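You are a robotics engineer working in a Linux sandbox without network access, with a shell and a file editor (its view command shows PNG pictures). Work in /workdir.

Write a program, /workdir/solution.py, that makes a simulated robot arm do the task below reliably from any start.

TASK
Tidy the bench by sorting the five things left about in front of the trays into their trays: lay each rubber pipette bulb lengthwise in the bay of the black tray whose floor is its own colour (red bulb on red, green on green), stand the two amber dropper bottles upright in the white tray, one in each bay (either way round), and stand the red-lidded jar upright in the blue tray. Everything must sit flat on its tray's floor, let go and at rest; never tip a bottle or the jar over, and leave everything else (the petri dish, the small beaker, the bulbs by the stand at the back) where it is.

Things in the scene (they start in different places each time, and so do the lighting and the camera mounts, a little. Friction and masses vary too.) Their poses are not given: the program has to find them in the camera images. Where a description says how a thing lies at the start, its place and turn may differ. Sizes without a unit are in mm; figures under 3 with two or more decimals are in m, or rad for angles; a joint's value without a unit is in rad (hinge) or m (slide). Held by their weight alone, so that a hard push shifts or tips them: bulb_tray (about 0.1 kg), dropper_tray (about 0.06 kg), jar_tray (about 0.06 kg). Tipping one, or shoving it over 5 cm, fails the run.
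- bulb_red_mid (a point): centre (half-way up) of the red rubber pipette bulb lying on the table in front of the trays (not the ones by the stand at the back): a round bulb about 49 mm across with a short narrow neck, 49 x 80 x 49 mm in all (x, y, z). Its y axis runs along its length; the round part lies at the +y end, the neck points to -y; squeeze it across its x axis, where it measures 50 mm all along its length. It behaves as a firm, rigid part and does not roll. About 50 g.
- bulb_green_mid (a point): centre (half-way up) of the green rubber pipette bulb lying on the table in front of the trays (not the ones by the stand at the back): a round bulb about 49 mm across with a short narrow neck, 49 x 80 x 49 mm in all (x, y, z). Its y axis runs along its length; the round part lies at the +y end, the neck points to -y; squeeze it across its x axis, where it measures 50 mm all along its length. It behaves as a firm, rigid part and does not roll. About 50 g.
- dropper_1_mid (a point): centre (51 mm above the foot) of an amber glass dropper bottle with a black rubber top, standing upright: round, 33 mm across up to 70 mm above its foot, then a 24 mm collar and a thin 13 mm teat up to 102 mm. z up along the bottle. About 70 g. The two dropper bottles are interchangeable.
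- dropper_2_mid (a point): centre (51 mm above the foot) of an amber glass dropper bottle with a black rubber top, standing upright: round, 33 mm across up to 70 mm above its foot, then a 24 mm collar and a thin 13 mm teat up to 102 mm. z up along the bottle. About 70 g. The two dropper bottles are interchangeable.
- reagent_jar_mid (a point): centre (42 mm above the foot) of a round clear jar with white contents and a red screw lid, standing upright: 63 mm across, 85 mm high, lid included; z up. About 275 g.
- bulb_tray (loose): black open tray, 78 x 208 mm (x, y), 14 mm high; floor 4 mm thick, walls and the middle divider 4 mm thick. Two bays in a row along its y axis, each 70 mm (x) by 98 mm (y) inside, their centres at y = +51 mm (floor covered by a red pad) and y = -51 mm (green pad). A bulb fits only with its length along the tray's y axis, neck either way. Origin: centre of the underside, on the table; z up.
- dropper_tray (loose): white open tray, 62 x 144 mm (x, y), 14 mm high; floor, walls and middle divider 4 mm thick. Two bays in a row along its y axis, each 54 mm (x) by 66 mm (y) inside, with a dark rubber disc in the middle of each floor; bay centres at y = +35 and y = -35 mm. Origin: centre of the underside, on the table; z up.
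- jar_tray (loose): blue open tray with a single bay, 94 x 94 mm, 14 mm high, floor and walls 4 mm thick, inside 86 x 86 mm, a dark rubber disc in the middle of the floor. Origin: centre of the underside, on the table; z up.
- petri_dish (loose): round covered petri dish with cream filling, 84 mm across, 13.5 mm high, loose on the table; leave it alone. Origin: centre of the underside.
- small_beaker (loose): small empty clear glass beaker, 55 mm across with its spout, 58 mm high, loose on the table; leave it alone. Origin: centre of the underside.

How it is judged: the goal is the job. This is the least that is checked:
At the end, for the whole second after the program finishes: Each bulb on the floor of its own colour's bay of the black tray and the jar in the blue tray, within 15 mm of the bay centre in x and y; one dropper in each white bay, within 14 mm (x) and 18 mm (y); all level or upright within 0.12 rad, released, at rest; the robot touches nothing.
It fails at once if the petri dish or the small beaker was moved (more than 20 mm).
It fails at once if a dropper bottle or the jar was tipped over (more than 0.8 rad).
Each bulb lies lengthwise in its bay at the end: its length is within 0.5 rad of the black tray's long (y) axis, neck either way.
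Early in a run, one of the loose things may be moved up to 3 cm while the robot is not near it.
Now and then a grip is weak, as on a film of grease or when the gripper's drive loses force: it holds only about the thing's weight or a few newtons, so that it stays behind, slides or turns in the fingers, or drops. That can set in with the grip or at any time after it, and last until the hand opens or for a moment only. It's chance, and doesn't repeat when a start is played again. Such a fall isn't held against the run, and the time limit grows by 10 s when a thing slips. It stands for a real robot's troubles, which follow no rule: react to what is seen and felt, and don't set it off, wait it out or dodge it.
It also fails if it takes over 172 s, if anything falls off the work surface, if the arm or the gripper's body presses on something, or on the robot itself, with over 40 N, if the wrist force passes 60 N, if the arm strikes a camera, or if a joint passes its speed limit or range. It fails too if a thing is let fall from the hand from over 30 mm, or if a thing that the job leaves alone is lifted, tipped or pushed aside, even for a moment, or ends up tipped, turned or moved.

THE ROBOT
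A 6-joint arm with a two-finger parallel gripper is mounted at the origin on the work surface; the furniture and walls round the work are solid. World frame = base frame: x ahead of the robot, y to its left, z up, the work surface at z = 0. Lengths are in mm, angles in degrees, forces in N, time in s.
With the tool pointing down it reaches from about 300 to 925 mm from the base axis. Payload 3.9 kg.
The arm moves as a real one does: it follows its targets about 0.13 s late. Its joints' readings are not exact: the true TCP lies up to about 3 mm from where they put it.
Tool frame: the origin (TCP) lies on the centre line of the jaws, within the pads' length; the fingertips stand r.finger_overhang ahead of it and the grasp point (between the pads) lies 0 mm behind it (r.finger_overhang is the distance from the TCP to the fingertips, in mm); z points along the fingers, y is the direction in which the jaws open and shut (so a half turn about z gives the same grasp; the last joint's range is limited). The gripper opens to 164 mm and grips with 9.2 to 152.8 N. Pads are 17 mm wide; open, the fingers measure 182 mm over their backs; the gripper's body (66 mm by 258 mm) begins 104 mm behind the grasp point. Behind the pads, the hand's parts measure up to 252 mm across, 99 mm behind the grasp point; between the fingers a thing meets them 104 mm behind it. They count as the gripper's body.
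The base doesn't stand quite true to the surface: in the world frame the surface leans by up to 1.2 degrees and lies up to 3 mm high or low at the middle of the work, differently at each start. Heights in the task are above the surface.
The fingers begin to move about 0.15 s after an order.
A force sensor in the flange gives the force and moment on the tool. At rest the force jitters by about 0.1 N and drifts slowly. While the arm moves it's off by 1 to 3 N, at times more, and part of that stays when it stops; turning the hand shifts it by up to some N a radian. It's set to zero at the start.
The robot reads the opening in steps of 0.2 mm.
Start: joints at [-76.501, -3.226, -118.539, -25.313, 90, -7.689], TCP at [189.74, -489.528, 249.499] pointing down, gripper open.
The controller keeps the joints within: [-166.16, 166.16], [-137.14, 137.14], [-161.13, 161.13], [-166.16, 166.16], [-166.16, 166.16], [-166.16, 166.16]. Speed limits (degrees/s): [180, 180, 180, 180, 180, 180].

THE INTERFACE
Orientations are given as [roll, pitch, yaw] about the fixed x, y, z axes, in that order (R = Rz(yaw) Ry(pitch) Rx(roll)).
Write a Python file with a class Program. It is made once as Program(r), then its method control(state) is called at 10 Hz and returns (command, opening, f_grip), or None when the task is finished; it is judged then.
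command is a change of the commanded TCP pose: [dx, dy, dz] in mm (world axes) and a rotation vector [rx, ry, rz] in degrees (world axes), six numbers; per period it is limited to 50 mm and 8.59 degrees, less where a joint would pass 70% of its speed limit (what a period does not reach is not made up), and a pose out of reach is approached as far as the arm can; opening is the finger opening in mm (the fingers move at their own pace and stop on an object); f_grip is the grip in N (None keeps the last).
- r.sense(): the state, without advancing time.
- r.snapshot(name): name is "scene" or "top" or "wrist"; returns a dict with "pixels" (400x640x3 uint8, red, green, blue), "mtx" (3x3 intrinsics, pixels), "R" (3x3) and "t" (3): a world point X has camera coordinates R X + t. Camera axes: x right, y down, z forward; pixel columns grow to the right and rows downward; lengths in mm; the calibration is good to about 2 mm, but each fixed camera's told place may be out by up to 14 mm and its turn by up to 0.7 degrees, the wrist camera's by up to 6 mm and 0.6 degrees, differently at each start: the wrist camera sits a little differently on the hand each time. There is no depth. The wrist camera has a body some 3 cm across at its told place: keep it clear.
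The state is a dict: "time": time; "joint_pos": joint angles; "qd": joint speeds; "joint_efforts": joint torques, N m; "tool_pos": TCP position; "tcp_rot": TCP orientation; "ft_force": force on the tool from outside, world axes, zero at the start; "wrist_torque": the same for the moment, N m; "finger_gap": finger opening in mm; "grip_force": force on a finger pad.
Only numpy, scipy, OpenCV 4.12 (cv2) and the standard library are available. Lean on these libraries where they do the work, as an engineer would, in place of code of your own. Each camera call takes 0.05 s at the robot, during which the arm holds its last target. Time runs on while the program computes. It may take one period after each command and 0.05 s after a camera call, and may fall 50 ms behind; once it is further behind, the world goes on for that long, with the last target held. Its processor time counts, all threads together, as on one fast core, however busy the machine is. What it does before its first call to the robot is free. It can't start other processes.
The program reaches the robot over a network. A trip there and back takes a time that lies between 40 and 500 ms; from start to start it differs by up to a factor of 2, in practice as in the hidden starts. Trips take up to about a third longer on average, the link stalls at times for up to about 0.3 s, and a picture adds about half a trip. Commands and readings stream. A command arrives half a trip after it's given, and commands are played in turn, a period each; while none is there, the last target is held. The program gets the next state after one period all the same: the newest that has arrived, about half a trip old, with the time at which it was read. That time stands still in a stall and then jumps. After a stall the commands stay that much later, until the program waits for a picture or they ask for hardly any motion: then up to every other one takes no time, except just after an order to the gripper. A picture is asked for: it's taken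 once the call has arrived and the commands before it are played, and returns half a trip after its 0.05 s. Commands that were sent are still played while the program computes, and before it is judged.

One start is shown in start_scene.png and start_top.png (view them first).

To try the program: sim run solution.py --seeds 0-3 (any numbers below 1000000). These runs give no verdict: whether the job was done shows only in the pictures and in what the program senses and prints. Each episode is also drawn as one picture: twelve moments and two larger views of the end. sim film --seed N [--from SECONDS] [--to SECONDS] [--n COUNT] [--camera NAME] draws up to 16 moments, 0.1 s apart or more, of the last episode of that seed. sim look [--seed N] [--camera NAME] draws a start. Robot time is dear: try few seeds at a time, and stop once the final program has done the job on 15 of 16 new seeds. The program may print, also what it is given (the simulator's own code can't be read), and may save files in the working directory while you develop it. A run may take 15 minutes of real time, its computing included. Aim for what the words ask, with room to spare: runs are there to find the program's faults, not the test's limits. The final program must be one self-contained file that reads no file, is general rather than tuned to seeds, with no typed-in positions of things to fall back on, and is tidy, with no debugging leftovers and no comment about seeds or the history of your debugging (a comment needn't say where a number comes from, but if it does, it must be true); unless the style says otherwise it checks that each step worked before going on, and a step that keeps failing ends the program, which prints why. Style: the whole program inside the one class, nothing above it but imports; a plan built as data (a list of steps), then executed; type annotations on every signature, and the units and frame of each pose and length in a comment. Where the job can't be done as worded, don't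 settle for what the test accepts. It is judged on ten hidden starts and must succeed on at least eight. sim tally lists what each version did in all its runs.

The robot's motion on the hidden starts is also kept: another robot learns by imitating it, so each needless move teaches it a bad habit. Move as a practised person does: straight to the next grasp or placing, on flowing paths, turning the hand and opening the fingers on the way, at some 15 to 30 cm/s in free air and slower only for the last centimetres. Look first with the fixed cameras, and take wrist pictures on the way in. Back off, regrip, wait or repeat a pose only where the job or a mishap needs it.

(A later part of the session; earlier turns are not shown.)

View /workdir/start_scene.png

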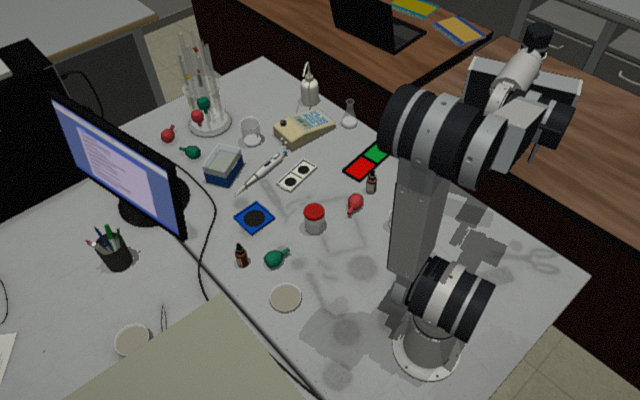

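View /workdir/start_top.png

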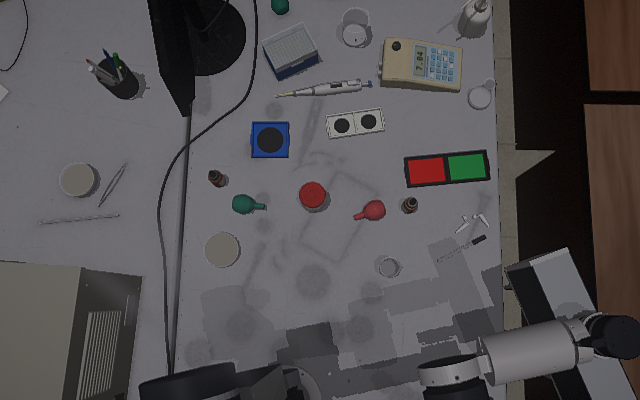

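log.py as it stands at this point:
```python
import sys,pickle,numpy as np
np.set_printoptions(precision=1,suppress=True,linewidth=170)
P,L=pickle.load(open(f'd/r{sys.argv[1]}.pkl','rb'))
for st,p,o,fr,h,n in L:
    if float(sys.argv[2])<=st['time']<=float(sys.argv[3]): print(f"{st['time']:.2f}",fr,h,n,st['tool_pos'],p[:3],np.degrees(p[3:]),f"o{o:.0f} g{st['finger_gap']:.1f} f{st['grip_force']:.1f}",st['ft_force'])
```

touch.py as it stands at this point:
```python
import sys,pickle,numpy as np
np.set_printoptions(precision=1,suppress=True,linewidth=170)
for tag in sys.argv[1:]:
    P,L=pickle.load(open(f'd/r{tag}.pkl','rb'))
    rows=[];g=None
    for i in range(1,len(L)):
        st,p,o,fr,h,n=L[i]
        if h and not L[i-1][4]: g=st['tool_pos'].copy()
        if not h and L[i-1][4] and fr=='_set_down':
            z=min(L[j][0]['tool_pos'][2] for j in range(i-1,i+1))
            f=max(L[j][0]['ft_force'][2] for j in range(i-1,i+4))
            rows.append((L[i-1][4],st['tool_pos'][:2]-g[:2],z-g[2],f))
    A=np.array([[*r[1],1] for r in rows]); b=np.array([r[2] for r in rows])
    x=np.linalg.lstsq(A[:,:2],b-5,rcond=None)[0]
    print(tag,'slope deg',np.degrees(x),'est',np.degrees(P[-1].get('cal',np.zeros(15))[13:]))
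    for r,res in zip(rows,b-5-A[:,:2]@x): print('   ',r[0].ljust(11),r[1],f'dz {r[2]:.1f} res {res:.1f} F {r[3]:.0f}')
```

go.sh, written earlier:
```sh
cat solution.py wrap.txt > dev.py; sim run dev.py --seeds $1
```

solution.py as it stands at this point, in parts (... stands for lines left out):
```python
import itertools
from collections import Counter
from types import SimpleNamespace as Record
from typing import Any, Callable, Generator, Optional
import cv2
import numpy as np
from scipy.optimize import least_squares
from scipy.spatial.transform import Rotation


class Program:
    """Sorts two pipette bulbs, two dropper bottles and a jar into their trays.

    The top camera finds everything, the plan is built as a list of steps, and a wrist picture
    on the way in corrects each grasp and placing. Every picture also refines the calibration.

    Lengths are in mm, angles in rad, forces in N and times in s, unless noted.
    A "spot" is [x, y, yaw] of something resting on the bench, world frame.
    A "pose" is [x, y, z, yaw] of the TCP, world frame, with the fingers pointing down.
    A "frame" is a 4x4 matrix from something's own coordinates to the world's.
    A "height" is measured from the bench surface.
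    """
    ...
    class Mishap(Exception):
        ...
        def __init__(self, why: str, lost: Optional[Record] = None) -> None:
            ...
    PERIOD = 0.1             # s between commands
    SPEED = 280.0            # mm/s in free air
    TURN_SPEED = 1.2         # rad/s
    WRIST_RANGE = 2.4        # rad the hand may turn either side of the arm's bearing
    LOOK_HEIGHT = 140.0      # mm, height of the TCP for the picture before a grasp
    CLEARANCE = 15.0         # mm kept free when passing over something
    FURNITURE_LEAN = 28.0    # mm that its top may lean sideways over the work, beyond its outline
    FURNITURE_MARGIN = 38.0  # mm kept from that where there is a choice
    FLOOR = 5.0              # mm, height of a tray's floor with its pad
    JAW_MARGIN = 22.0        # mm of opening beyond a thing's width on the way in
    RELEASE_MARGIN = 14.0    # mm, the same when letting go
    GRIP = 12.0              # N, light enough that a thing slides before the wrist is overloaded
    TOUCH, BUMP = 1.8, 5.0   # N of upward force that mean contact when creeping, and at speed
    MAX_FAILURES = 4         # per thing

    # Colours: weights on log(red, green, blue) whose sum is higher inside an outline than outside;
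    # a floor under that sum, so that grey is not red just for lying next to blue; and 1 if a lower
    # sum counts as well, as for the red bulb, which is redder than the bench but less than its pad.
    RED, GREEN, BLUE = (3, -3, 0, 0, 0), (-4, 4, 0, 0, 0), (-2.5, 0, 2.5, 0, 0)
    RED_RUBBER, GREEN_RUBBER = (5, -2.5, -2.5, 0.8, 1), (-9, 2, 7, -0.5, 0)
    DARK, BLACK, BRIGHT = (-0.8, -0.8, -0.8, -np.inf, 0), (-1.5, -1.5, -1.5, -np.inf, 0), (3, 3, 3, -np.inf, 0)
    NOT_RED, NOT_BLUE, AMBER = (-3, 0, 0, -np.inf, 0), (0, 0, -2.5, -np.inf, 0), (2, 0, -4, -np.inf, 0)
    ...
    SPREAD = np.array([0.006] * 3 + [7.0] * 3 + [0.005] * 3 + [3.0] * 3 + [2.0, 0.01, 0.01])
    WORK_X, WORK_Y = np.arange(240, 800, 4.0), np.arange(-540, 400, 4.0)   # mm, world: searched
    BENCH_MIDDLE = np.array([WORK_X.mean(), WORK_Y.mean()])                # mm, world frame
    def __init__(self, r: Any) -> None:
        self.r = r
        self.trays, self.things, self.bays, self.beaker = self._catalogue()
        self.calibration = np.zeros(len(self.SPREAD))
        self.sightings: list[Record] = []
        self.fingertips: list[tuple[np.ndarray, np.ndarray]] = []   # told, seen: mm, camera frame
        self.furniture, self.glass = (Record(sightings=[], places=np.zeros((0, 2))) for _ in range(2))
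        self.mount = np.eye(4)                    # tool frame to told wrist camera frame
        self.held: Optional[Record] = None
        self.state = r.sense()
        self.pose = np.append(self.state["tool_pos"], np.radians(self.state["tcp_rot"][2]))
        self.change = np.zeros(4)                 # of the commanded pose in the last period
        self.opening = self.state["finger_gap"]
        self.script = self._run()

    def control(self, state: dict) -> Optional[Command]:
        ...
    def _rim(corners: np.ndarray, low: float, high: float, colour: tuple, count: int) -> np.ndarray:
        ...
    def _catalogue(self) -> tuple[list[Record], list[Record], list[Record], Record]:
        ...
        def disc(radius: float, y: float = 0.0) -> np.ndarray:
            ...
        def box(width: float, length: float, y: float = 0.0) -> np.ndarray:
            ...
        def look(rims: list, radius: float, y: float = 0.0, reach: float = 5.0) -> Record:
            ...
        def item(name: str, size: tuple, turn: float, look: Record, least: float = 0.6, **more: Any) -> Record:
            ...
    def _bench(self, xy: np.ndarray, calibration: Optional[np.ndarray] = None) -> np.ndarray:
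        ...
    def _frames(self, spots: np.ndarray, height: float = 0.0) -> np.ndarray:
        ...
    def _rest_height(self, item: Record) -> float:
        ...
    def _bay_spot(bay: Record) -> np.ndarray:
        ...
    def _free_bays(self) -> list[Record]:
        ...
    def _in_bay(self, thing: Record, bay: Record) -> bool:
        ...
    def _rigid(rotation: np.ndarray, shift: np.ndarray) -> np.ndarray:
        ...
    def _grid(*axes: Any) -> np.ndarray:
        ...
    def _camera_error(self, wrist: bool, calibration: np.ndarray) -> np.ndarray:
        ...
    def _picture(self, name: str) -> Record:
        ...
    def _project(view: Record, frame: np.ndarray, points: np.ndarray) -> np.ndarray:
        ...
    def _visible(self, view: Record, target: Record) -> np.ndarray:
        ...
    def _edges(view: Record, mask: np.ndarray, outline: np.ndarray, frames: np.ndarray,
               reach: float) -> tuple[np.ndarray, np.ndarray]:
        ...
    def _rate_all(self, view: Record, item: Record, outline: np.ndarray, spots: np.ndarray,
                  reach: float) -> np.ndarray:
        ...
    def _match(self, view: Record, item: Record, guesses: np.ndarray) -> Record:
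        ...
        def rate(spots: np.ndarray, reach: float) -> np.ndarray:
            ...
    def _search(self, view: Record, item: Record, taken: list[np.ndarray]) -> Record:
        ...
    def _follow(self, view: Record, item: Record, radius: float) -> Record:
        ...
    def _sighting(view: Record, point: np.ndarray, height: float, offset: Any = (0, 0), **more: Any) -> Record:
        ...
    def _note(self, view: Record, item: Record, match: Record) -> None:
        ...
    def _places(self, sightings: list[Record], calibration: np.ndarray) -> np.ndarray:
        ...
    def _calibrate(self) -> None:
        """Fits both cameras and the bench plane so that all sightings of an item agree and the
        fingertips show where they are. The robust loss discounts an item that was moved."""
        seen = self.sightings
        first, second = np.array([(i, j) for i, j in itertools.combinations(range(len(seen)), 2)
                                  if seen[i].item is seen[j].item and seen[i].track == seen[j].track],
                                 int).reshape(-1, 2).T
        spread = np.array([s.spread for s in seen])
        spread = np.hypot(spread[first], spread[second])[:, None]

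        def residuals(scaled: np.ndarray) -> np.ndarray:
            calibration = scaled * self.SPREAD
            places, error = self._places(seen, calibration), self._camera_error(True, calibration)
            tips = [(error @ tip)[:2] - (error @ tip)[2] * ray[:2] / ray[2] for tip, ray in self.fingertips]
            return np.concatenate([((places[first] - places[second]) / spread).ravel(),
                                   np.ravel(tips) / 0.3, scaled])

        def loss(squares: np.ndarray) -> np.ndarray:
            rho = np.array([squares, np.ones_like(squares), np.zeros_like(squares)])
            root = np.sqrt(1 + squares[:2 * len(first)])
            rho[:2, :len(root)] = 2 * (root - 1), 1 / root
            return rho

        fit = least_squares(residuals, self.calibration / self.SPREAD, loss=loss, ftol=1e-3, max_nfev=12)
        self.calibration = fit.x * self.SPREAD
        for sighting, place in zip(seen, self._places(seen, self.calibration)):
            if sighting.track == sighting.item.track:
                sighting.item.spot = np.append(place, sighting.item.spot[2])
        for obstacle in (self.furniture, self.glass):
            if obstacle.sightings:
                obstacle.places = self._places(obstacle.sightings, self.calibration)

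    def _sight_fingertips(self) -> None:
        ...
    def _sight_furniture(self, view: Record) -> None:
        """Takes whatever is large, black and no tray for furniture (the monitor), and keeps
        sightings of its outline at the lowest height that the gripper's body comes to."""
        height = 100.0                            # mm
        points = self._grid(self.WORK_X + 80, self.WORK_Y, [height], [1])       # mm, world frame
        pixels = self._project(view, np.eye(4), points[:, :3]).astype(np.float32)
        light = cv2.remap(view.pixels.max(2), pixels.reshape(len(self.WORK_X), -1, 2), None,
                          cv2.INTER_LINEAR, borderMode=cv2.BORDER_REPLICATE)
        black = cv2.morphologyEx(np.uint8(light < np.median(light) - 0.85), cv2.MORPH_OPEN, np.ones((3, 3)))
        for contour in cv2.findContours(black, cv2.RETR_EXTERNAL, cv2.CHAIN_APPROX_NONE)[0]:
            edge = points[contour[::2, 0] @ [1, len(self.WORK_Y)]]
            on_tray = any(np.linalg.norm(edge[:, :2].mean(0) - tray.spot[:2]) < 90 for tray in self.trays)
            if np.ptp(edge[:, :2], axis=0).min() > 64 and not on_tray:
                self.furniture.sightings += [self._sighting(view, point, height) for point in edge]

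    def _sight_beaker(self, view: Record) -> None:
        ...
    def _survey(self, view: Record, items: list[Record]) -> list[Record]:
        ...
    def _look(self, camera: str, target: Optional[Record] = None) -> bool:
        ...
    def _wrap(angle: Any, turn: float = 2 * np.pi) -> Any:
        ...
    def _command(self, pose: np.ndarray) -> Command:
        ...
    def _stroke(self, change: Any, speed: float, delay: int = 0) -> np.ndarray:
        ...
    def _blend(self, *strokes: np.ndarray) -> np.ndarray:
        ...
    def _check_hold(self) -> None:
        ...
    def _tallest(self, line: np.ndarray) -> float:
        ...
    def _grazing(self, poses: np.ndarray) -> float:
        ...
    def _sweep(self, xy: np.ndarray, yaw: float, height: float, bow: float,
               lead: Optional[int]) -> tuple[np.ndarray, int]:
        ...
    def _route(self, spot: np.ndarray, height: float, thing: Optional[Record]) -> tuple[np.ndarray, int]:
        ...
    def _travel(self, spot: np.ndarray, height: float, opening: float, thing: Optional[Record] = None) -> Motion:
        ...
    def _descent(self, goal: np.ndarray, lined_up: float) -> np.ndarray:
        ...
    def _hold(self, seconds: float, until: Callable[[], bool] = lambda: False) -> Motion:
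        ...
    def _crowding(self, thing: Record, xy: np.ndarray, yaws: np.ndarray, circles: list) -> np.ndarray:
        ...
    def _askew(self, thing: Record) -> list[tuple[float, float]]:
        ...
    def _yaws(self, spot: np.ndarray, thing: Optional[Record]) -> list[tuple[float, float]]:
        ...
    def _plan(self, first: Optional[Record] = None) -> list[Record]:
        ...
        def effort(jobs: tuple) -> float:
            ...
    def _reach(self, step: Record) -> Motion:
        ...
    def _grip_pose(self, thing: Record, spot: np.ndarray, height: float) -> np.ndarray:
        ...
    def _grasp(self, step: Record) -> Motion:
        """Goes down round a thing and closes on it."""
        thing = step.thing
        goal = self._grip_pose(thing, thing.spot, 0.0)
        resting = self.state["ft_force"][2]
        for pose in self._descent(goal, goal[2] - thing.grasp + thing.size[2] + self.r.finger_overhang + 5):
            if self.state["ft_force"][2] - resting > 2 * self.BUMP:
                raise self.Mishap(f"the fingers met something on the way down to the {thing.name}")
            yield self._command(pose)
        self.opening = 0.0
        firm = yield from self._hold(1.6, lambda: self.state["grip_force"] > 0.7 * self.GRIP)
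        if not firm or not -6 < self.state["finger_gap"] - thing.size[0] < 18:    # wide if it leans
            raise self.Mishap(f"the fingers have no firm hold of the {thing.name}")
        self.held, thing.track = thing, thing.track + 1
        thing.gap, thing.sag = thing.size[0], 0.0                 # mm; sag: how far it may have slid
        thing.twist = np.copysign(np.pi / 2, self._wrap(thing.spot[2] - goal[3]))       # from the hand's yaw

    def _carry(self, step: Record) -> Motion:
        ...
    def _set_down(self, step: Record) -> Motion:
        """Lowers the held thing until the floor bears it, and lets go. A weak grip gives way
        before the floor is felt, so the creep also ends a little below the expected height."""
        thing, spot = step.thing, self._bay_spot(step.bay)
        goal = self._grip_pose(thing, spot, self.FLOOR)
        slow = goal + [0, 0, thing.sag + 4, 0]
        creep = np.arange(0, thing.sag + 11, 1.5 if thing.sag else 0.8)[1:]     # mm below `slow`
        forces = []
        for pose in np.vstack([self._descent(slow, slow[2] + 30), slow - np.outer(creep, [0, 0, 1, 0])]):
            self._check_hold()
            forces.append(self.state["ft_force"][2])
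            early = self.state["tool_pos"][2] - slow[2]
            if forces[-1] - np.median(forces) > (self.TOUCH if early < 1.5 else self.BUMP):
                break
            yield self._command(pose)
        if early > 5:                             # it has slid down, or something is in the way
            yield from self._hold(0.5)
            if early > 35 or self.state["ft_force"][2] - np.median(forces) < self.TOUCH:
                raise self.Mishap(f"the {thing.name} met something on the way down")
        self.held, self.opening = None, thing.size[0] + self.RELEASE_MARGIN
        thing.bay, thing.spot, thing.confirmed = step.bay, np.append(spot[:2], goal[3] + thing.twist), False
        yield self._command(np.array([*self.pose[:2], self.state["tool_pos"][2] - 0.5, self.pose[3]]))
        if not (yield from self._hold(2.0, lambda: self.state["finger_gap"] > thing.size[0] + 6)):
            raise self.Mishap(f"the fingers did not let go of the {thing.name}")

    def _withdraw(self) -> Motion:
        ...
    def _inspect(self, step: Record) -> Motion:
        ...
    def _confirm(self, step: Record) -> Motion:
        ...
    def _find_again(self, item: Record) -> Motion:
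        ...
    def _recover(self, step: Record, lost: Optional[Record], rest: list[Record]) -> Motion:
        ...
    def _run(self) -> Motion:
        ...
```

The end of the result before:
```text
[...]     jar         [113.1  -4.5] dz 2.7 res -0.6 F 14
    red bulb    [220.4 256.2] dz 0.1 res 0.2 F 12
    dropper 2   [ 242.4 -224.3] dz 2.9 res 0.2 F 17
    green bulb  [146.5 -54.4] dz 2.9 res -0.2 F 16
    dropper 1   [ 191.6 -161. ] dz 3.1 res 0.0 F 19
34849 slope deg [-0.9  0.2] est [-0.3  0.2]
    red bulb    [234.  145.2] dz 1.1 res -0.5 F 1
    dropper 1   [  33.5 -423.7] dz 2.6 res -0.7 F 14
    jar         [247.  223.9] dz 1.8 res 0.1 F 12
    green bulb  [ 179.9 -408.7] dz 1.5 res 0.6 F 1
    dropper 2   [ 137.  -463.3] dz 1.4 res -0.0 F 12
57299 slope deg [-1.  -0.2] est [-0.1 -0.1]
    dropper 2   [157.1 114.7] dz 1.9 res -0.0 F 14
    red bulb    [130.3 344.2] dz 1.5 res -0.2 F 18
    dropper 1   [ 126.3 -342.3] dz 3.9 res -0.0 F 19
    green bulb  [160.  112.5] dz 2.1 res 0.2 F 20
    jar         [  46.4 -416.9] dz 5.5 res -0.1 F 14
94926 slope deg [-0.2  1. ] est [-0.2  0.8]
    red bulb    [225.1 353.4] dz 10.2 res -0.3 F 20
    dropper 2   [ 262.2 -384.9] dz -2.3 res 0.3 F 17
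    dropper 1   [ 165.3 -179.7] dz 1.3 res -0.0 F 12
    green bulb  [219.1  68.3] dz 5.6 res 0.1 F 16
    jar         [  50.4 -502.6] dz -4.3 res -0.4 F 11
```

```bash
cd /workdir && cat off.py looks2.py replay.py; python3 - <<'E'
import pickle
for tag in '45020 35375 71924 75818 79930 92803 53762 16779 7477 49908 41595'.split():
    P,L=pickle.load(open(f'd/r{tag}.pkl','rb'))
    print(tag,len(P))
    for i,p in enumerate(P):
        if i>1 and p['name']=='top' or i>12: print('  ',i,p['name'],[(n,q,f) for n,s,q,f in p.get('m',[]) if 'tray' not in n])
E
```

```text
import pickle,cv2,numpy as np,time,importlib,sys
from solution import Program
np.set_printoptions(precision=2,suppress=True,linewidth=170)
class Fake:
    finger_overhang=11.0
    def __init__(s,p): s.p=p
    def sense(s): return s.p['st']
    def snapshot(s,n): return s.p
def draw(pr,view,pix,items,k=2):
    im=cv2.resize(pix[...,::-1],None,fx=k,fy=k,interpolation=cv2.INTER_CUBIC)
    view.camera=pr._camera_error(view.wrist,pr.calibration)@view.told
    for it in items:
        if it.spot is None or it is pr.held: continue
        F=pr._frames(it.spot,pr._rest_height(it))[0]; o=it.look.outline
        eye=np.linalg.inv(view.camera@F)[:2,3]; z=np.where(((eye-o[:,:2])*o[:,2:4]).sum(1)>0,o[:,4],o[:,5])
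        for q in pr._project(view,F,np.c_[o[:,:2],z]): cv2.circle(im,tuple(int(a) for a in np.round((q+.5)*k-.5)),1,(0,255,255),-1)
    m=cv2.resize(pr._visible(view,None),None,fx=k,fy=k); cv2.drawContours(im,cv2.findContours(m,cv2.RETR_LIST,1)[0],-1,(255,0,255))
    return im
if __name__=='__main__':
    P,L=pickle.load(open('d/survey.pkl','rb'))
    r=Fake(P[0]); pr=Program(r)
    om=pr._match
    def m(v,it,g):
        t=time.process_time(); x=om(v,it,g); print('  ',it.name,len(g),x and (x.spot,round(float(x.quality),2),x.seen.mean().round(2)),round(time.process_time()-t,3)); return x
    pr._match=m
    print(pr._survey()); r.p=P[2]; pr._sight_fingertips(); print([(a[:3]-b) for a,b in pr.fingertips]); pr._calibrate(); ims=[]
    for p,t in zip(P[3:10],[pr.things[1],pr.things[0],pr.things[2],pr.things[4],pr.trays[2],pr.trays[0],pr.trays[1]]):
        r.p=p; t0=time.process_time()
        try: pr._look(t)
        except Exception as e: print(e)
        print(pr.calibration*np.where(pr.SPREAD<1,57.3,1),time.process_time()-t0)
        ims.append(draw(pr,pr._picture('wrist'),p['pixels'],pr.trays+pr.things)[:600])
    r.p=P[0]; ims.append(draw(pr,pr._picture('top'),P[0]['pixels'],pr.trays+pr.things,4)[350:950,700:1980])
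    cv2.imwrite('m.png',np.vstack([np.hstack(ims[i:i+2]) for i in (0,2,4,6)]))
    t0=time.process_time();print([(s.thing.name,s.bay.y) for s in pr._plan()[:-1:4]],time.process_time()-t0)
from off import *
A=np.full((700,1000,3),255,np.uint8); px=lambda x,y:(int(400-y),int(900-x)); Q={}; F={}
for n,p in enumerate(pickle.load(open('looks.pkl','rb'))):
    pr=Program(Fake(p)); om=pr._search
    def m(v,it,g):
        x=om(v,it,g); Q.setdefault(it.name,[]).append(x.quality); return x
    pr._search=m; t=time.process_time(); v=pr._picture('top')
    miss=pr._survey(v,pr.trays+pr.things); t=time.process_time()-t
    if miss: print(100+n,[a.name for a in miss]); continue
    for it in pr.things[:3]+pr.things[4:]:
        x=om(v,it,[t.spot for t in pr.things if t.look is it.look]+([] if it.turn else [pr._bay_spot(b) for b in pr.bays])); F.setdefault(it.name,[]).append(x.quality)
        if x.quality>.58: print('false',100+n,it.name,x.spot,x.quality)
    pr._sight_furniture(v)
    pr._calibrate()
    if not pr.furniture.sightings: print(100+n,'no furniture'); continue
    for q in pr.furniture.places: cv2.circle(A,px(*q),1,(0,0,255),-1)
    for t_ in pr.things: cv2.circle(A,px(*t_.spot[:2]),2,(0,160,200),-1)
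cv2.line(A,px(685,248),px(900,300),(0,0,0),3)
cv2.imwrite('m.png',A); print(t,{k:np.sort(v)[:3] for k,v in Q.items()}); print({k:np.sort(v)[-3:] for k,v in F.items()})
from off import *
import glob
Q={}
for f in sorted(glob.glob('d/r*.pkl')):
    P,L=pickle.load(open(f,'rb'))
    for i,p in enumerate(P):
        if 'm' not in p or i<2: continue
        pr=Program(Fake(p)); pr.calibration=p['cal']; pr.mount=p['mount']
        for it in pr.trays+pr.things:
            it.spot,b=p['items'][it.name]
            if it.name==p['held']: pr.held=it; it.sag=0
        for it,b in zip(pr.things[:2],pr.bays):
            if p['items'][it.name][1]: it.bay=b
        v=pr._picture(p['name'])
        for it in pr.things[:2]:
            if it.name in [m[0] for m in p['m']]:
                m=pr._follow(v,it,40)
                if m.seen>.6:
                    Q.setdefault((it.name,p['name'],bool(it.bay)),[]).append((m.flat,m.quality,int(f[3:-4]),i,np.linalg.norm((m.spot-(pr._bay_spot(it.bay) if it.bay else it.spot))[:2])))
for k,v in sorted(Q.items()): v=np.array(v); print(k); print(v[np.argsort(v[:,0])][:12].T)
45020 15
   12 top [('red bulb', 0.97, 1.0), ('green bulb', 0.69, 1.0), ('dropper 1', 0.91, 1.0), ('dropper 2', 0.88, 1.0), ('jar', 1.0, 1.0)]
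   13 wrist []
   14 wrist [('red bulb', 0.89, 1.0), ('green bulb', 0.74, 1.0)]
35375 13
   12 top [('red bulb', 0.92, 1.0), ('green bulb', 0.96, 1.0), ('dropper 1', 0.79, 1.0), ('dropper 2', 0.81, 1.0), ('jar', 0.97, 1.0)]
71924 13
   12 top [('red bulb', 0.97, 1.0), ('green bulb', 0.95, 1.0), ('dropper 1', 0.96, 1.0), ('dropper 2', 0.94, 1.0), ('jar', 1.0, 1.0)]
75818 13
   12 top [('red bulb', 0.98, 1.0), ('green bulb', 0.92, 1.0), ('dropper 1', 0.99, 1.0), ('dropper 2', 0.93, 1.0), ('jar', 1.0, 1.0)]
79930 18
   13 wrist [('green bulb', 0.99, 1.0), ('dropper 1', 0.87, 0.91), ('dropper 2', 0.8, 1.0)]
   14 wrist [('red bulb', 0.78, 1.0)]
   15 top [('red bulb', 0.96, 1.0), ('green bulb', 0.67, 1.0), ('dropper 1', 0.91, 1.0), ('dropper 2', 0.89, 1.0), ('jar', 0.98, 1.0)]
   16 wrist []
   17 wrist [('red bulb', 0.8, 1.0), ('green bulb', 0.8, 1.0)]
92803 23
   13 wrist []
   14 wrist []
   15 wrist [('dropper 1', 0.97, 0.92)]
   16 wrist [('dropper 2', 0.62, 0.09)]
   17 top [('red bulb', 0.98, 1.0), ('green bulb', 0.88, 0.75), ('dropper 1', 0.98, 1.0), ('dropper 2', 0.95, 1.0), ('jar', 1.0, 1.0)]
   18 wrist []
   19 wrist [('green bulb', 0.82, 0.62)]
   20 wrist [('green bulb', 0.88, 0.62)]
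   21 wrist []
   22 top [('red bulb', 0.74, 1.0), ('green bulb', 0.81, 1.0), ('dropper 1', 0.98, 1.0), ('dropper 2', 0.95, 1.0), ('jar', 1.0, 1.0)]
53762 13
   12 top [('red bulb', 0.77, 1.0), ('green bulb', 0.69, 1.0), ('dropper 1', 0.96, 1.0), ('dropper 2', 0.97, 1.0), ('jar', 1.0, 1.0)]
16779 15
   12 top [('red bulb', 0.56, 1.0), ('green bulb', 0.68, 1.0), ('dropper 1', 0.93, 1.0), ('dropper 2', 0.97, 1.0), ('jar', 1.0, 1.0)]
   13 wrist []
   14 wrist [('red bulb', 0.81, 1.0), ('green bulb', 0.76, 1.0)]
7477 15
   13 wrist []
   14 top [('red bulb', 0.66, 1.0), ('green bulb', 0.64, 1.0), ('dropper 1', 0.83, 1.0), ('dropper 2', 0.83, 1.0), ('jar', 0.98, 1.0)]
49908 15
   13 wrist [('green bulb', 0.49, 1.0), ('dropper 2', 0.95, 0.29)]
   14 top [('red bulb', 0.75, 1.0), ('green bulb', 0.7, 1.0), ('dropper 1', 0.96, 1.0), ('dropper 2', 0.97, 1.0), ('jar', 1.0, 1.0)]
41595 13
   12 top [('red bulb', 0.67, 1.0), ('green bulb', 0.73, 1.0), ('dropper 1', 0.94, 1.0), ('dropper 2', 0.91, 1.0), ('jar', 1.0, 1.0)]
```

```bash
cd /workdir && cat > empty.py <<'E'
from off import *
Q={}
for n,p in enumerate(pickle.load(open('looks.pkl','rb'))):
    pr=Program(Fake(p)); v=pr._picture('top'); pr._survey(v,pr.trays+pr.things)
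    for it,b in zip(pr.things,pr.bays):
        it.bay=b; s=pr._bay_spot(b)
        for f in (0,np.pi):
            it.spot=s+[0,0,f]; m=pr._follow(v,it,40); it.spot=m.spot
            Q.setdefault(it.name,[]).append((m.quality,m.flat,pr._in_bay(it,b)))
        it.bay=None
for k,v in Q.items():
    v=np.array(v); print(k,np.sort(v[:,0])[-4:],'flat&in',np.sort(v[(v[:,1]*v[:,2])>0,0])[-4:])
E
python3 empty.py; python3 replay.py
```

```text
red bulb [0.65 0.65 0.66 0.67] flat&in [0.55 0.63 0.65]
green bulb [0.56 0.56 0.58 0.6 ] flat&in []
dropper 1 [0.56 0.56 0.58 0.58] flat&in [0.56 0.56 0.58 0.58]
dropper 2 [0.52 0.52 0.59 0.59] flat&in [0.49 0.5  0.59 0.59]
jar [0.15 0.15 0.16 0.16] flat&in []
('green bulb', 'top', True)
[[    0.       0.       0.       1.       1.       1.       1.       1.       1.       1.       1.       1.  ]
 [    0.63     0.89     0.81     0.96     0.99     0.69     0.94     0.83     0.96     0.97     0.95     0.99]
 [34849.   92803.   92803.   35375.   41595.   45020.   49908.   16779.   53509.   53762.   71924.   57299.  ]
 [   12.      17.      22.      12.      12.      12.      14.      12.      12.      12.      12.      12.  ]
 [    5.53    35.56    13.42     5.6      2.18     8.73     2.92     4.66     4.18     4.06     1.75     1.57]]
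('green bulb', 'wrist', False)
[[    0.       0.       1.       1.       1.       1.       1.       1.       1.       1.       1.       1.  ]
 [    0.88     1.       1.       1.       1.       0.95     1.       0.88     0.99     0.99     1.       0.98]
 [92803.   79930.   16779.   34849.   39389.   41595.   35375.   39389.   45020.   45020.   49908.   53509.  ]
 [   20.      12.       2.       8.       8.       5.      10.       7.       6.      10.       4.       2.  ]
 [    3.65     1.14     0.04     0.13     1.13     0.18     0.04     4.18     0.02     0.04     2.59    23.2 ]]
('green bulb', 'wrist', True)
[[    0.       0.       1.       1.       1.       1.       1.       1.       1.       1.       1.       1.  ]
 [    0.67     0.82     0.89     0.92     0.59     0.74     0.95     0.93     0.84     0.9      0.88     0.74]
 [53509.   92803.   34849.   16779.   41595.   45020.   49908.   16779.   49908.   53509.   53762.   57299.  ]
 [    7.      19.      11.      11.      11.      14.       9.      14.      13.       5.      10.      10.  ]
 [    5.61    38.5      3.96     2.48     1.9      5.84     3.44     2.8      3.71     1.59     5.77     1.86]]
('red bulb', 'top', True)
[[    0.       1.       1.       1.       1.       1.       1.       1.       1.       1.       1.       1.  ]
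 [    0.98     0.99     0.92     0.92     0.99     0.97     0.98     0.99     0.98     0.98     0.97     0.98]
 [92803.   16779.   35375.   34849.   41595.   45020.   49908.   39389.   53509.   53762.   71924.   57299.  ]
 [   17.      12.      12.      12.      12.      12.      14.      12.      12.      12.      12.      12.  ]
 [    2.85     3.28     1.91     4.05     1.07     5.33     2.96     3.35     3.27     3.25     1.99     2.25]]
('red bulb', 'wrist', False)
[[    0.       1.       1.       1.       1.       1.       1.       1.       1.       1.       1.       1.  ]
 [    0.18     0.98     0.99     0.99     0.99     0.98     0.99     0.8      0.97     0.99     0.88     0.97]
 [92803.   16779.   35375.   34849.   35375.   39389.   39389.   35375.   45020.   49908.   53509.   53509.  ]
 [    9.      10.       2.       2.       6.       4.       6.       4.       4.       2.       4.       6.  ]
 [   32.47    22.01     0.2      6.69     0.03     0.07     0.06     0.2      0.06     7.32     0.18     1.28]]
('red bulb', 'wrist', True)
[[    0.       1.       1.       1.       1.       1.       1.       1.       1.       1.       1.       1.  ]
 [    0.64     0.93     0.93     0.96     0.95     0.83     0.83     0.84     0.8      0.91     0.89     0.77]
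 [49908.   16779.   35375.   34849.   39389.   41595.   41595.   39389.   41595.   45020.   45020.   49908.  ]
 [    5.      14.       8.      14.      10.       6.       8.       8.       9.      11.      14.       6.  ]
 [    2.74     2.6      1.82     2.12     1.34     0.95     2.23     2.05     2.61     2.48     2.42     1.64]]
```

```bash
cd /workdir && cp solution.py v16.py && python3 - <<'E'
s=open('solution.py').read()
def rep(a,b):
    global s
    assert s.count(a)==1,a
    s=s.replace(a,b)
rep('''    on the way in corrects each grasp and placing. Every picture also refines the calibration.
''','''    on the way in corrects each grasp and placing. Pictures and touch-downs refine the calibration.
''')
rep('''        self.furniture, self.glass =''','''        self.spans = np.zeros((0, 3))             # mm, world: between points felt on the bench
        self.furniture, self.glass =''')
rep('''    MAX_FAILURES = 4 ''','''    MAX_SLOPE = 0.021        # rad, of the bench
    MAX_FAILURES = 4 ''')
rep('''        """Fits both cameras and the bench plane so that all sightings of an item agree and the
        fingertips show where they are. The robust loss discounts an item that was moved."""''',
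'''        """Fits both cameras and the bench plane so that all sightings of an item agree, the bench
        slopes as it was felt to, and the fingertips show where they are. The robust loss discounts
        an item that was moved or slid in the fingers."""''')
rep('''            return np.concatenate([((places[first] - places[second]) / spread).ravel(),
                                   np.ravel''','''            return np.concatenate([((places[first] - places[second]) / spread).ravel(),
                                   self.spans @ np.append(calibration[13:], -1) / 1.2,
                                   np.ravel''')
rep("squares[:2 * len(first)]","squares[:2 * len(first) + len(self.spans)]")
rep('''        sightings of its outline at the lowest height that the gripper's body comes to."""''',
'''        sightings of its outline at a height just below the reach of the gripper's body."""''')
rep('''        thing.gap, thing.sag = thing.size[0], 0.0                 # mm; sag: how far it may have slid
''','''        thing.gap, thing.sag = thing.size[0], 0.0                 # mm; sag: how far it may have slid
        thing.taken_at = goal[:3]                                 # mm, TCP, world frame
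''')
rep('''                raise self.Mishap(f"the {thing.name} met something on the way down")
''','''                raise self.Mishap(f"the {thing.name} met something on the way down")
        span = self.state["tool_pos"] - thing.taken_at - [0, 0, self.FLOOR]
        if forces[-1] - np.median(forces) > self.TOUCH and abs(span[2]) < self.MAX_SLOPE * np.linalg.norm(span):
            self.spans = np.vstack([self.spans, span])
''')
open('solution.py','w').write(s)
E
awk 'length>120' solution.py; bash go.sh 30-33
```

```text
seed 30: ran (45.75 s, 0.47 s of it while the program computed)
  peaks (forces smoothed over 0.04 s; joint_speed as a share of its limit): {'wrist_N': 21.33, 'joint_speed': 0.37}
  printed:
    tag 12514
    sag dropper 1 12.0 _carry 1.3971318018934653
    At 12.4 s the dropper 1 slipped in the fingers.
    Done: all five things have been seen in their bays.
    touch [1.3, 2.5, 4.4, -0.8, -1.2] pics 14 tips 2 furn 93 3 bench [-1.6  0.8 -0.6]
    red bulb [ 1.4 -1. ] 0.98 dropper 1 [-2.9  0.1] 0.84 dropper 2 [-2.3 -1.2] 0.92 green bulb [4.5 0.4] 0.96 jar [3.3 0.7] 0.99
seed 31: ran (40.66 s, 0.53 s of it while the program computed)
  peaks (forces smoothed over 0.04 s; joint_speed as a share of its limit): {'wrist_N': 14.51, 'joint_speed': 0.36}
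  printed:
    tag 10798
    Done: all five things have been seen in their bays.
    touch [2.7, 0.0, 1.4, -0.2, -2.1] pics 13 tips 2 furn 113 0 bench [1.2 1.  0.2]
    jar [ 3.6 -0.6] 1.0 red bulb [ 2.4 -0.9] 0.83 green bulb [ 1.8 -2.4] 0.98 dropper 1 [-3.2 -0.2] 0.98 dropper 2 [-0.7 -1.6] 0.97
seed 32: ran (40.38 s, 0.49 s of it while the program computed)
  peaks (forces smoothed over 0.04 s; joint_speed as a share of its limit): {'wrist_N': 22.73, 'joint_speed': 0.46}
  printed:
    tag 29011
    Done: all five things have been seen in their bays.
    touch [1.8, 5.4, 1.7, 0.2, -0.4] pics 13 tips 2 furn 88 0 bench [-0.7  0.4 -0. ]
    green bulb [ 5.5 -3.3] 0.87 dropper 1 [ 3.7 -0.2] 0.92 red bulb [ 2.5 -2.5] 0.96 dropper 2 [0.4 2. ] 0.92 jar [5.2 0.6] 1.0
seed 33: ran (43.87 s, 0.54 s of it while the program computed)
  peaks (forces smoothed over 0.04 s; joint_speed as a share of its limit): {'wrist_N': 14.51, 'joint_speed': 0.41}
  printed:
    tag 67992
    Done: all five things have been seen in their bays.
    touch [-4.3, -2.7, -0.8, -0.0, -2.1] pics 13 tips 2 furn 89 5 bench [-0.2 -0.8 -0.2]
    dropper 1 [-0.4  0.4] 0.97 jar [ 1.5 -0.7] 1.0 red bulb [ 2.3 -0.4] 0.96 green bulb [ 2.8 -0.2] 0.95 dropper 2 [-1.3 -1.7] 0.96
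seed 30 drawn, picture: /workdir/pics/film_35_30.png
seed 31 drawn, picture: /workdir/pics/film_35_31.png
seed 32 drawn, picture: /workdir/pics/film_35_32.png
seed 33 drawn, picture: /workdir/pics/film_35_33.png
4 run
```

View /workdir/pics/film_35_30.png

```bash
cd /workdir && python3 log.py 12514 10.5 17; python3 touch.py 12514 10798 29011 67992
```

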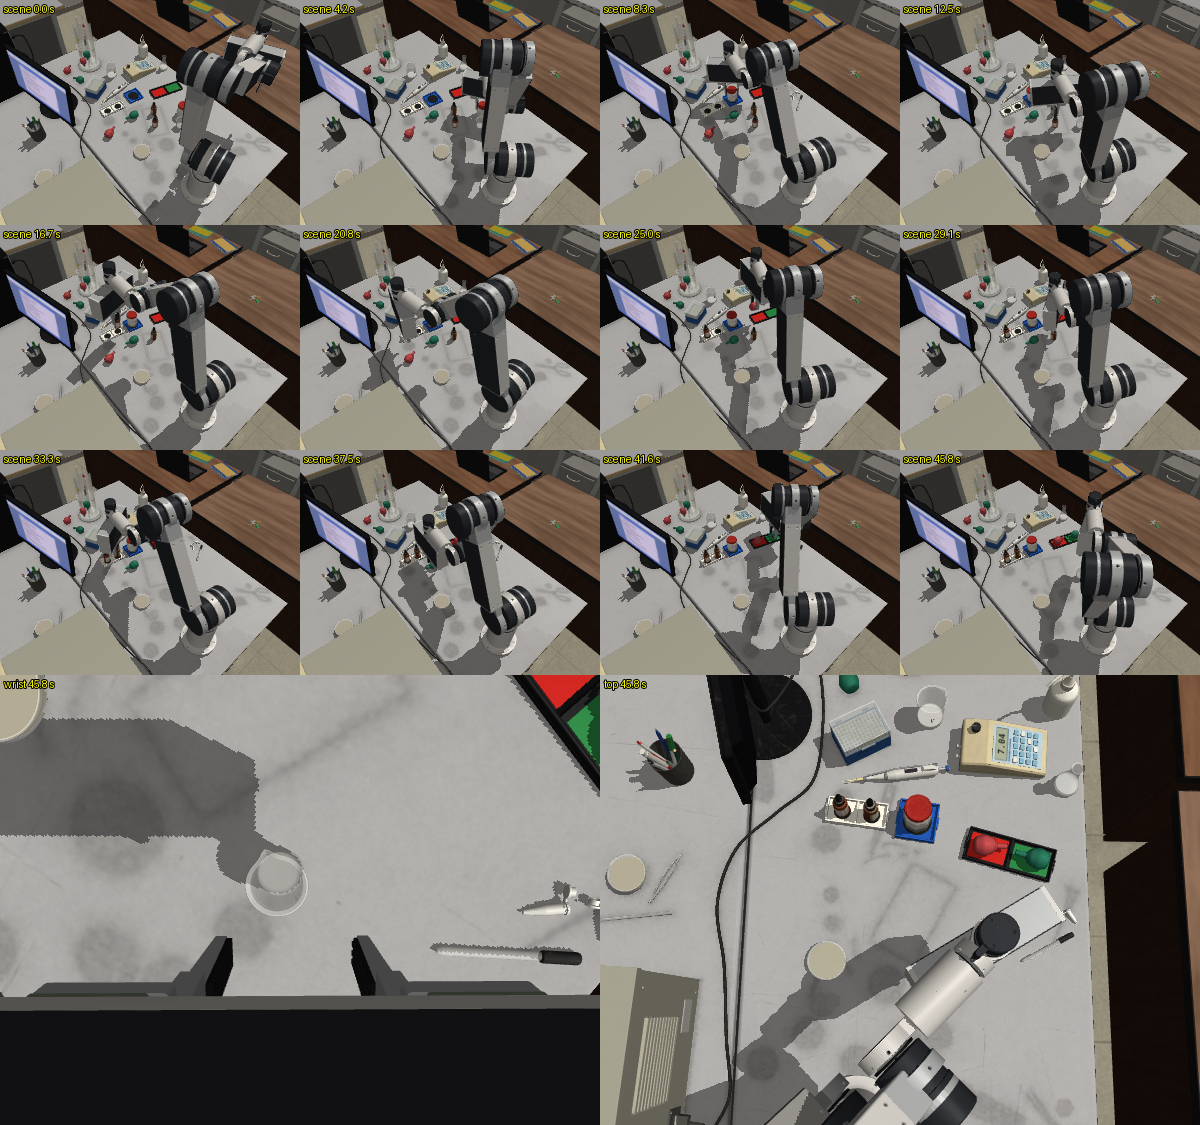

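```text
10.51 _grasp None 5 [418.2 -93.  140.2] [420.1 -91.9 107.6] [-34.3] o55 g54.9 f0.0 [-0.6 -1.4  0.2]
10.60 _grasp None 5 [418.  -92.9 139.1] [420.5 -91.8  86. ] [-34.3] o55 g54.9 f0.0 [-0.9 -1.2  0.1]
10.71 _grasp None 5 [418.8 -93.2 133.9] [420.5 -91.8  68. ] [-34.3] o55 g54.9 f0.0 [-1.5 -1.3  1. ]
10.81 _grasp None 5 [419.9 -93.2 122.2] [420.5 -91.8  55.9] [-34.3] o55 g54.9 f0.0 [-1.6 -1.5  0.9]
10.89 _grasp None 5 [420.7 -93.1 107.8] [420.5 -91.8  49.7] [-34.3] o55 g54.9 f0.0 [-1.3 -1.4  1.4]
11.01 _grasp None 5 [421.  -92.8  84.9] [420.5 -91.8  47. ] [-34.3] o55 g54.9 f0.0 [-0.3 -1.  -0.4]
11.10 _grasp None 5 [420.7 -92.7  69.5] [420.5 -91.8  45.7] [-34.3] o55 g54.9 f0.0 [-1.3 -1.2 -0.7]
11.20 _grasp None 5 [420.3 -92.6  57.6] [420.5 -91.8  45.7] [-34.3] o0 g54.9 f0.0 [-1.2 -0.7 -1.2]
11.31 _grasp None 5 [420.2 -92.5  50.5] [420.5 -91.8  45.7] [-34.3] o0 g54.9 f0.0 [-1.5 -1.   0. ]
11.39 _grasp None 5 [420.4 -92.4  47.9] [420.5 -91.8  45.7] [-34.3] o0 g54.9 f0.0 [-1.3 -1.1 -0.2]
11.51 _grasp None 5 [420.5 -92.2  46.3] [420.5 -91.8  45.7] [-34.3] o0 g54.9 f0.0 [-1.1 -0.9  0.5]
11.60 _grasp None 5 [420.6 -92.1  46. ] [420.5 -91.8  45.7] [-34.3] o0 g49.0 f0.0 [-1.2 -1.1  0.6]
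11.71 _grasp None 5 [420.6 -92.   46. ] [420.5 -91.8  45.7] [-34.3] o0 g34.1 f0.0 [-1.2 -0.8  0.5]
11.80 _carry dropper 1 5 [420.7 -92.   46. ] [420.5 -91.8  49.6] [-34.3] o0 g31.9 f12.0 [-1.9 -1.5  1.5]
11.90 _carry dropper 1 5 [420.7 -92.   45.9] [420.5 -91.8  61.5] [-34.3] o0 g31.9 f12.0 [-2.  -1.4  2.5]
12.01 _carry dropper 1 5 [420.6 -91.9  45.8] [420.5 -91.8  81.4] [-34.3] o0 g31.9 f1.4 [-1.6 -1.3  0.2]
12.11 _carry dropper 1 5 [419.9 -91.6  46.5] [420.5 -91.8 105.2] [-34.3] o0 g31.9 f1.3 [-0.9 -1.  -0.6]
12.18 _carry dropper 1 5 [419.2 -91.3  49.7] [420.5 -91.8 129. ] [-34.3] o0 g31.9 f1.3 [-1.2 -0.8 -1.8]
12.31 _carry dropper 1 5 [419.3 -91.4  64.5] [424.6 -89.5 148.8] [-33.4] o0 g31.7 f1.2 [-1.8 -0.5 -1.8]
12.41 _recover dropper 1 5 [419.8 -91.6  83.7] [427.  -88.2 160.7] [-32.8] o0 g23.2 f1.2 [-1.4 -1.1 -1.8]
12.50 _recover dropper 1 5 [420.3 -91.8 104.5] [428.  -87.7 165.7] [-32.6] o0 g11.5 f0.0 [-2.4 -0.9 -1.2]
12.61 _reach None 5 [421.4 -91.3 127. ] [427.4 -88.  163.5] [-31.8] o55 g1.3 f0.0 [-1.8 -0.6 -0.4]
12.71 _reach None 5 [424.1 -89.8 144.8] [425.6 -89.  157. ] [-29.5] o55 g0.4 f0.0 [-1.5 -1.   0.8]
12.79 _reach None 5 [426.  -88.7 155.5] [423.2 -90.4 148.3] [-26.3] o55 g0.4 f0.0 [-1.  -0.9  0.3]
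12.91 _reach None 5 [427.2 -88.  162.6] [421.5 -91.4 141.8] [-24.] o55 g0.4 f0.0 [-0.8 -0.6  1.2]
13.00 _reach None 5 [427.2 -88.  162.4] [420.9 -91.8 139.7] [-23.2] o55 g4.6 f0.0 [-0.7 -0.9  0.8]
13.11 _grasp None 6 [426.1 -88.9 157.2] [421.1 -91.7 136.1] [-23.2] o55 g19.1 f0.0 [-0.4 -0.5  0.6]
13.52 _grasp None 6 [421.2 -91.6 140.2] [421.4 -91.5 125.4] [-23.2] o55 g54.9 f0.0 [-1.2 -0.9  0.2]
13.62 _grasp None 6 [421.1 -91.8 140. ] [421.8 -91.3 107.5] [-23.2] o55 g54.9 f0.0 [-1.  -1.2  0.7]
13.72 _grasp None 6 [421.3 -91.9 138.4] [422.  -91.3  86. ] [-23.2] o55 g54.9 f0.0 [-1.6 -0.3  1.1]
13.80 _grasp None 6 [421.6 -92.  133.6] [422.  -91.3  68.1] [-23.2] o55 g54.9 f0.0 [-0.1 -0.6  0.3]
13.91 _grasp None 6 [422.  -92.2 122.5] [422.  -91.3  56.1] [-23.2] o55 g54.9 f0.0 [-1.5 -1.1  1.1]
14.02 _grasp None 6 [422.6 -92.4 104.2] [422.  -91.3  49.8] [-23.2] o55 g54.9 f0.0 [-0.7 -1.   0.7]
14.12 _grasp None 6 [422.5 -92.3  84.7] [422.  -91.3  47.2] [-23.2] o55 g54.9 f0.0 [-0.6 -1.1  0.4]
14.22 _grasp None 6 [422.1 -92.2  68.2] [422.  -91.3  45.8] [-23.2] o55 g54.9 f0.0 [-0.7 -1.2 -0.8]
14.30 _grasp None 6 [421.8 -92.1  58.4] [422.  -91.3  45.8] [-23.2] o0 g54.9 f0.0 [-1.5 -1.1 -1.1]
14.40 _grasp None 6 [421.6 -92.   51.3] [422.  -91.3  45.8] [-23.2] o0 g54.9 f0.0 [-1.1 -1.  -0.5]
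14.51 _grasp None 6 [421.8 -91.9  47.7] [422.  -91.3  45.8] [-23.2] o0 g54.9 f0.0 [-1.  -1.1  0.6]
14.62 _grasp None 6 [422.  -91.8  46.4] [422.  -91.3  45.8] [-23.2] o0 g54.9 f0.0 [-0.8 -1.3  0.5]
14.72 _grasp None 6 [422.1 -91.6  46.2] [422.  -91.3  45.8] [-23.2] o0 g48.0 f0.0 [-0.8 -0.8  1. ]
14.81 _grasp None 6 [422.1 -91.5  46.1] [422.  -91.3  45.8] [-23.2] o0 g35.2 f0.0 [-1.1 -0.8  0.7]
14.92 _carry dropper 1 6 [422.1 -91.4  46.1] [422.  -91.3  49.8] [-23.2] o0 g32.3 f12.0 [-1.2 -1.2  1.1]
15.00 _carry dropper 1 6 [422.2 -91.5  46.1] [422.  -91.3  61.7] [-23.2] o0 g32.3 f12.0 [-1.3 -1.1  2.1]
15.12 _carry dropper 1 6 [422.2 -91.5  46.1] [422.  -91.3  81.5] [-23.2] o0 g32.3 f12.0 [-1.5 -1.5  2.5]
15.22 _carry dropper 1 6 [421.6 -91.3  46.4] [422.  -91.3 105.3] [-23.2] o0 g32.3 f12.0 [-0.6 -1.3 -1. ]
15.32 _carry dropper 1 6 [420.5 -90.8  50.5] [422.  -91.3 129.1] [-23.2] o0 g32.3 f12.0 [-1.7 -1.6 -2.9]
15.42 _carry dropper 1 6 [420.6 -90.8  61.9] [426.  -89.  148.9] [-22.4] o0 g32.3 f12.0 [-2.1 -0.9 -3.1]
15.52 _carry dropper 1 6 [421.1 -91.   80.2] [438.1 -82.4 160.8] [-20.2] o0 g31.9 f12.3 [-2.1 -1.4 -2.8]
15.62 _carry dropper 1 6 [421.5 -91.2 102.6] [458.2 -71.4 164.8] [-16.4] o0 g31.7 f12.0 [-1.6 -1.5 -1.8]
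15.72 _carry dropper 1 6 [422.7 -90.7 125.3] [482.3 -58.1 164.8] [-11.9] o0 g31.7 f12.0 [-1.8 -1.4 -0.9]
15.82 _carry dropper 1 6 [427.8 -88.  144.4] [506.5 -44.9 164.8] [-7.4] o0 g31.7 f12.0 [-3.3 -1.   0.2]
15.92 _carry dropper 1 6 [439.5 -81.6 157. ] [530.6 -31.7 164.8] [-2.9] o0 g31.7 f12.0 [-3.  -2.4  0.4]
16.01 _carry dropper 1 6 [456.4 -72.6 162.8] [554.8 -18.4 164.8] [1.6] o0 g31.7 f12.0 [-3.5 -1.9 -0.1]
16.11 _carry dropper 1 6 [478.6 -60.4 164.5] [578.9  -5.2 164.8] [6.1] o0 g31.7 f12.0 [-2.8 -1.9 -1.6]
16.22 _carry dropper 1 6 [504.2 -46.3 164.8] [603.1   8.1 164.8] [10.6] o0 g31.7 f12.0 [-1.2 -3.3 -0.7]
16.31 _carry dropper 1 6 [526.2 -34.2 164.7] [627.2  21.3 164.8] [15.1] o0 g31.7 f12.0 [-2.5 -2.5 -0.1]
16.42 _carry dropper 1 6 [552.4 -19.8 164.7] [651.4  34.6 164.8] [19.6] o0 g31.7 f12.0 [-2.3 -2.7 -0.2]
16.51 _carry dropper 1 6 [574.5  -7.7 164.7] [671.5  45.6 164.8] [23.3] o0 g31.7 f12.0 [-2.5 -2.6 -0.7]
16.62 _carry dropper 1 6 [600.7   6.7 164.7] [683.6  52.2 164.8] [25.5] o0 g31.7 f12.0 [-1.2 -1.9 -1.1]
16.70 _carry dropper 1 6 [620.9  17.7 164.6] [687.6  54.4 164.8] [26.3] o0 g31.7 f12.0 [-0.2 -3.2 -0.5]
16.81 _set_down dropper 1 7 [646.3  31.7 164.6] [688.   55.1 161.5] [26.3] o0 g31.7 f12.0 [-0.3 -2.8 -0.1]
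12514 slope deg [ 0.9 -0.6] est [ 0.9 -0.6]
    jar         [288.7 153.3] dz 7.1 res -0.7 F 16
    dropper 1   [268.1 149.8] dz 8.9 res 1.3 F 20
    red bulb    [  66.9 -427.6] dz 10.9 res 0.6 F 7
    dropper 2   [184.6 132. ] dz 5.7 res -0.8 F 17
    green bulb  [  27.1 -361.1] dz 8.3 res -0.8 F 15
10798 slope deg [0.9 0.3] est [ 0.9 -0. ]
    red bulb    [139.9  61.2] dz 7.4 res -0.2 F 14
    dropper 1   [143.7 -16.6] dz 6.3 res -0.9 F 1
    jar         [ 208.9 -109.7] dz 8.0 res 0.3 F 8
    dropper 2   [ 256.  -182.8] dz 8.8 res 0.6 F 10
    green bulb  [ 128.6 -350.3] dz 4.8 res -0.4 F 13
29011 slope deg [1.1 0.2] est [ 0.4 -0. ]
    green bulb  [178.2  70.1] dz 5.9 res -2.7 F 23
    jar         [207.1 114.7] dz 12.0 res 2.6 F 9
    red bulb    [ 133.8 -270.4] dz 5.5 res -0.9 F 21
    dropper 1   [ 116.  -513.6] dz 5.8 res 0.8 F 21
    dropper 2   [  50.4 -155.5] dz 4.8 res -0.5 F 2
67992 slope deg [-1.  -0.2] est [-0.6 -0.1]
    red bulb    [238.4  93.1] dz 0.8 res 0.4 F 12
    dropper 1   [169.4 -12.6] dz 2.0 res -0.0 F 12
    dropper 2   [ 163.  -209.2] dz 2.7 res -0.3 F 15
    jar         [ 162.5 -282.2] dz 3.6 res 0.2 F 11
    green bulb  [201.2 151.9] dz 0.5 res -0.3 F 15
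```

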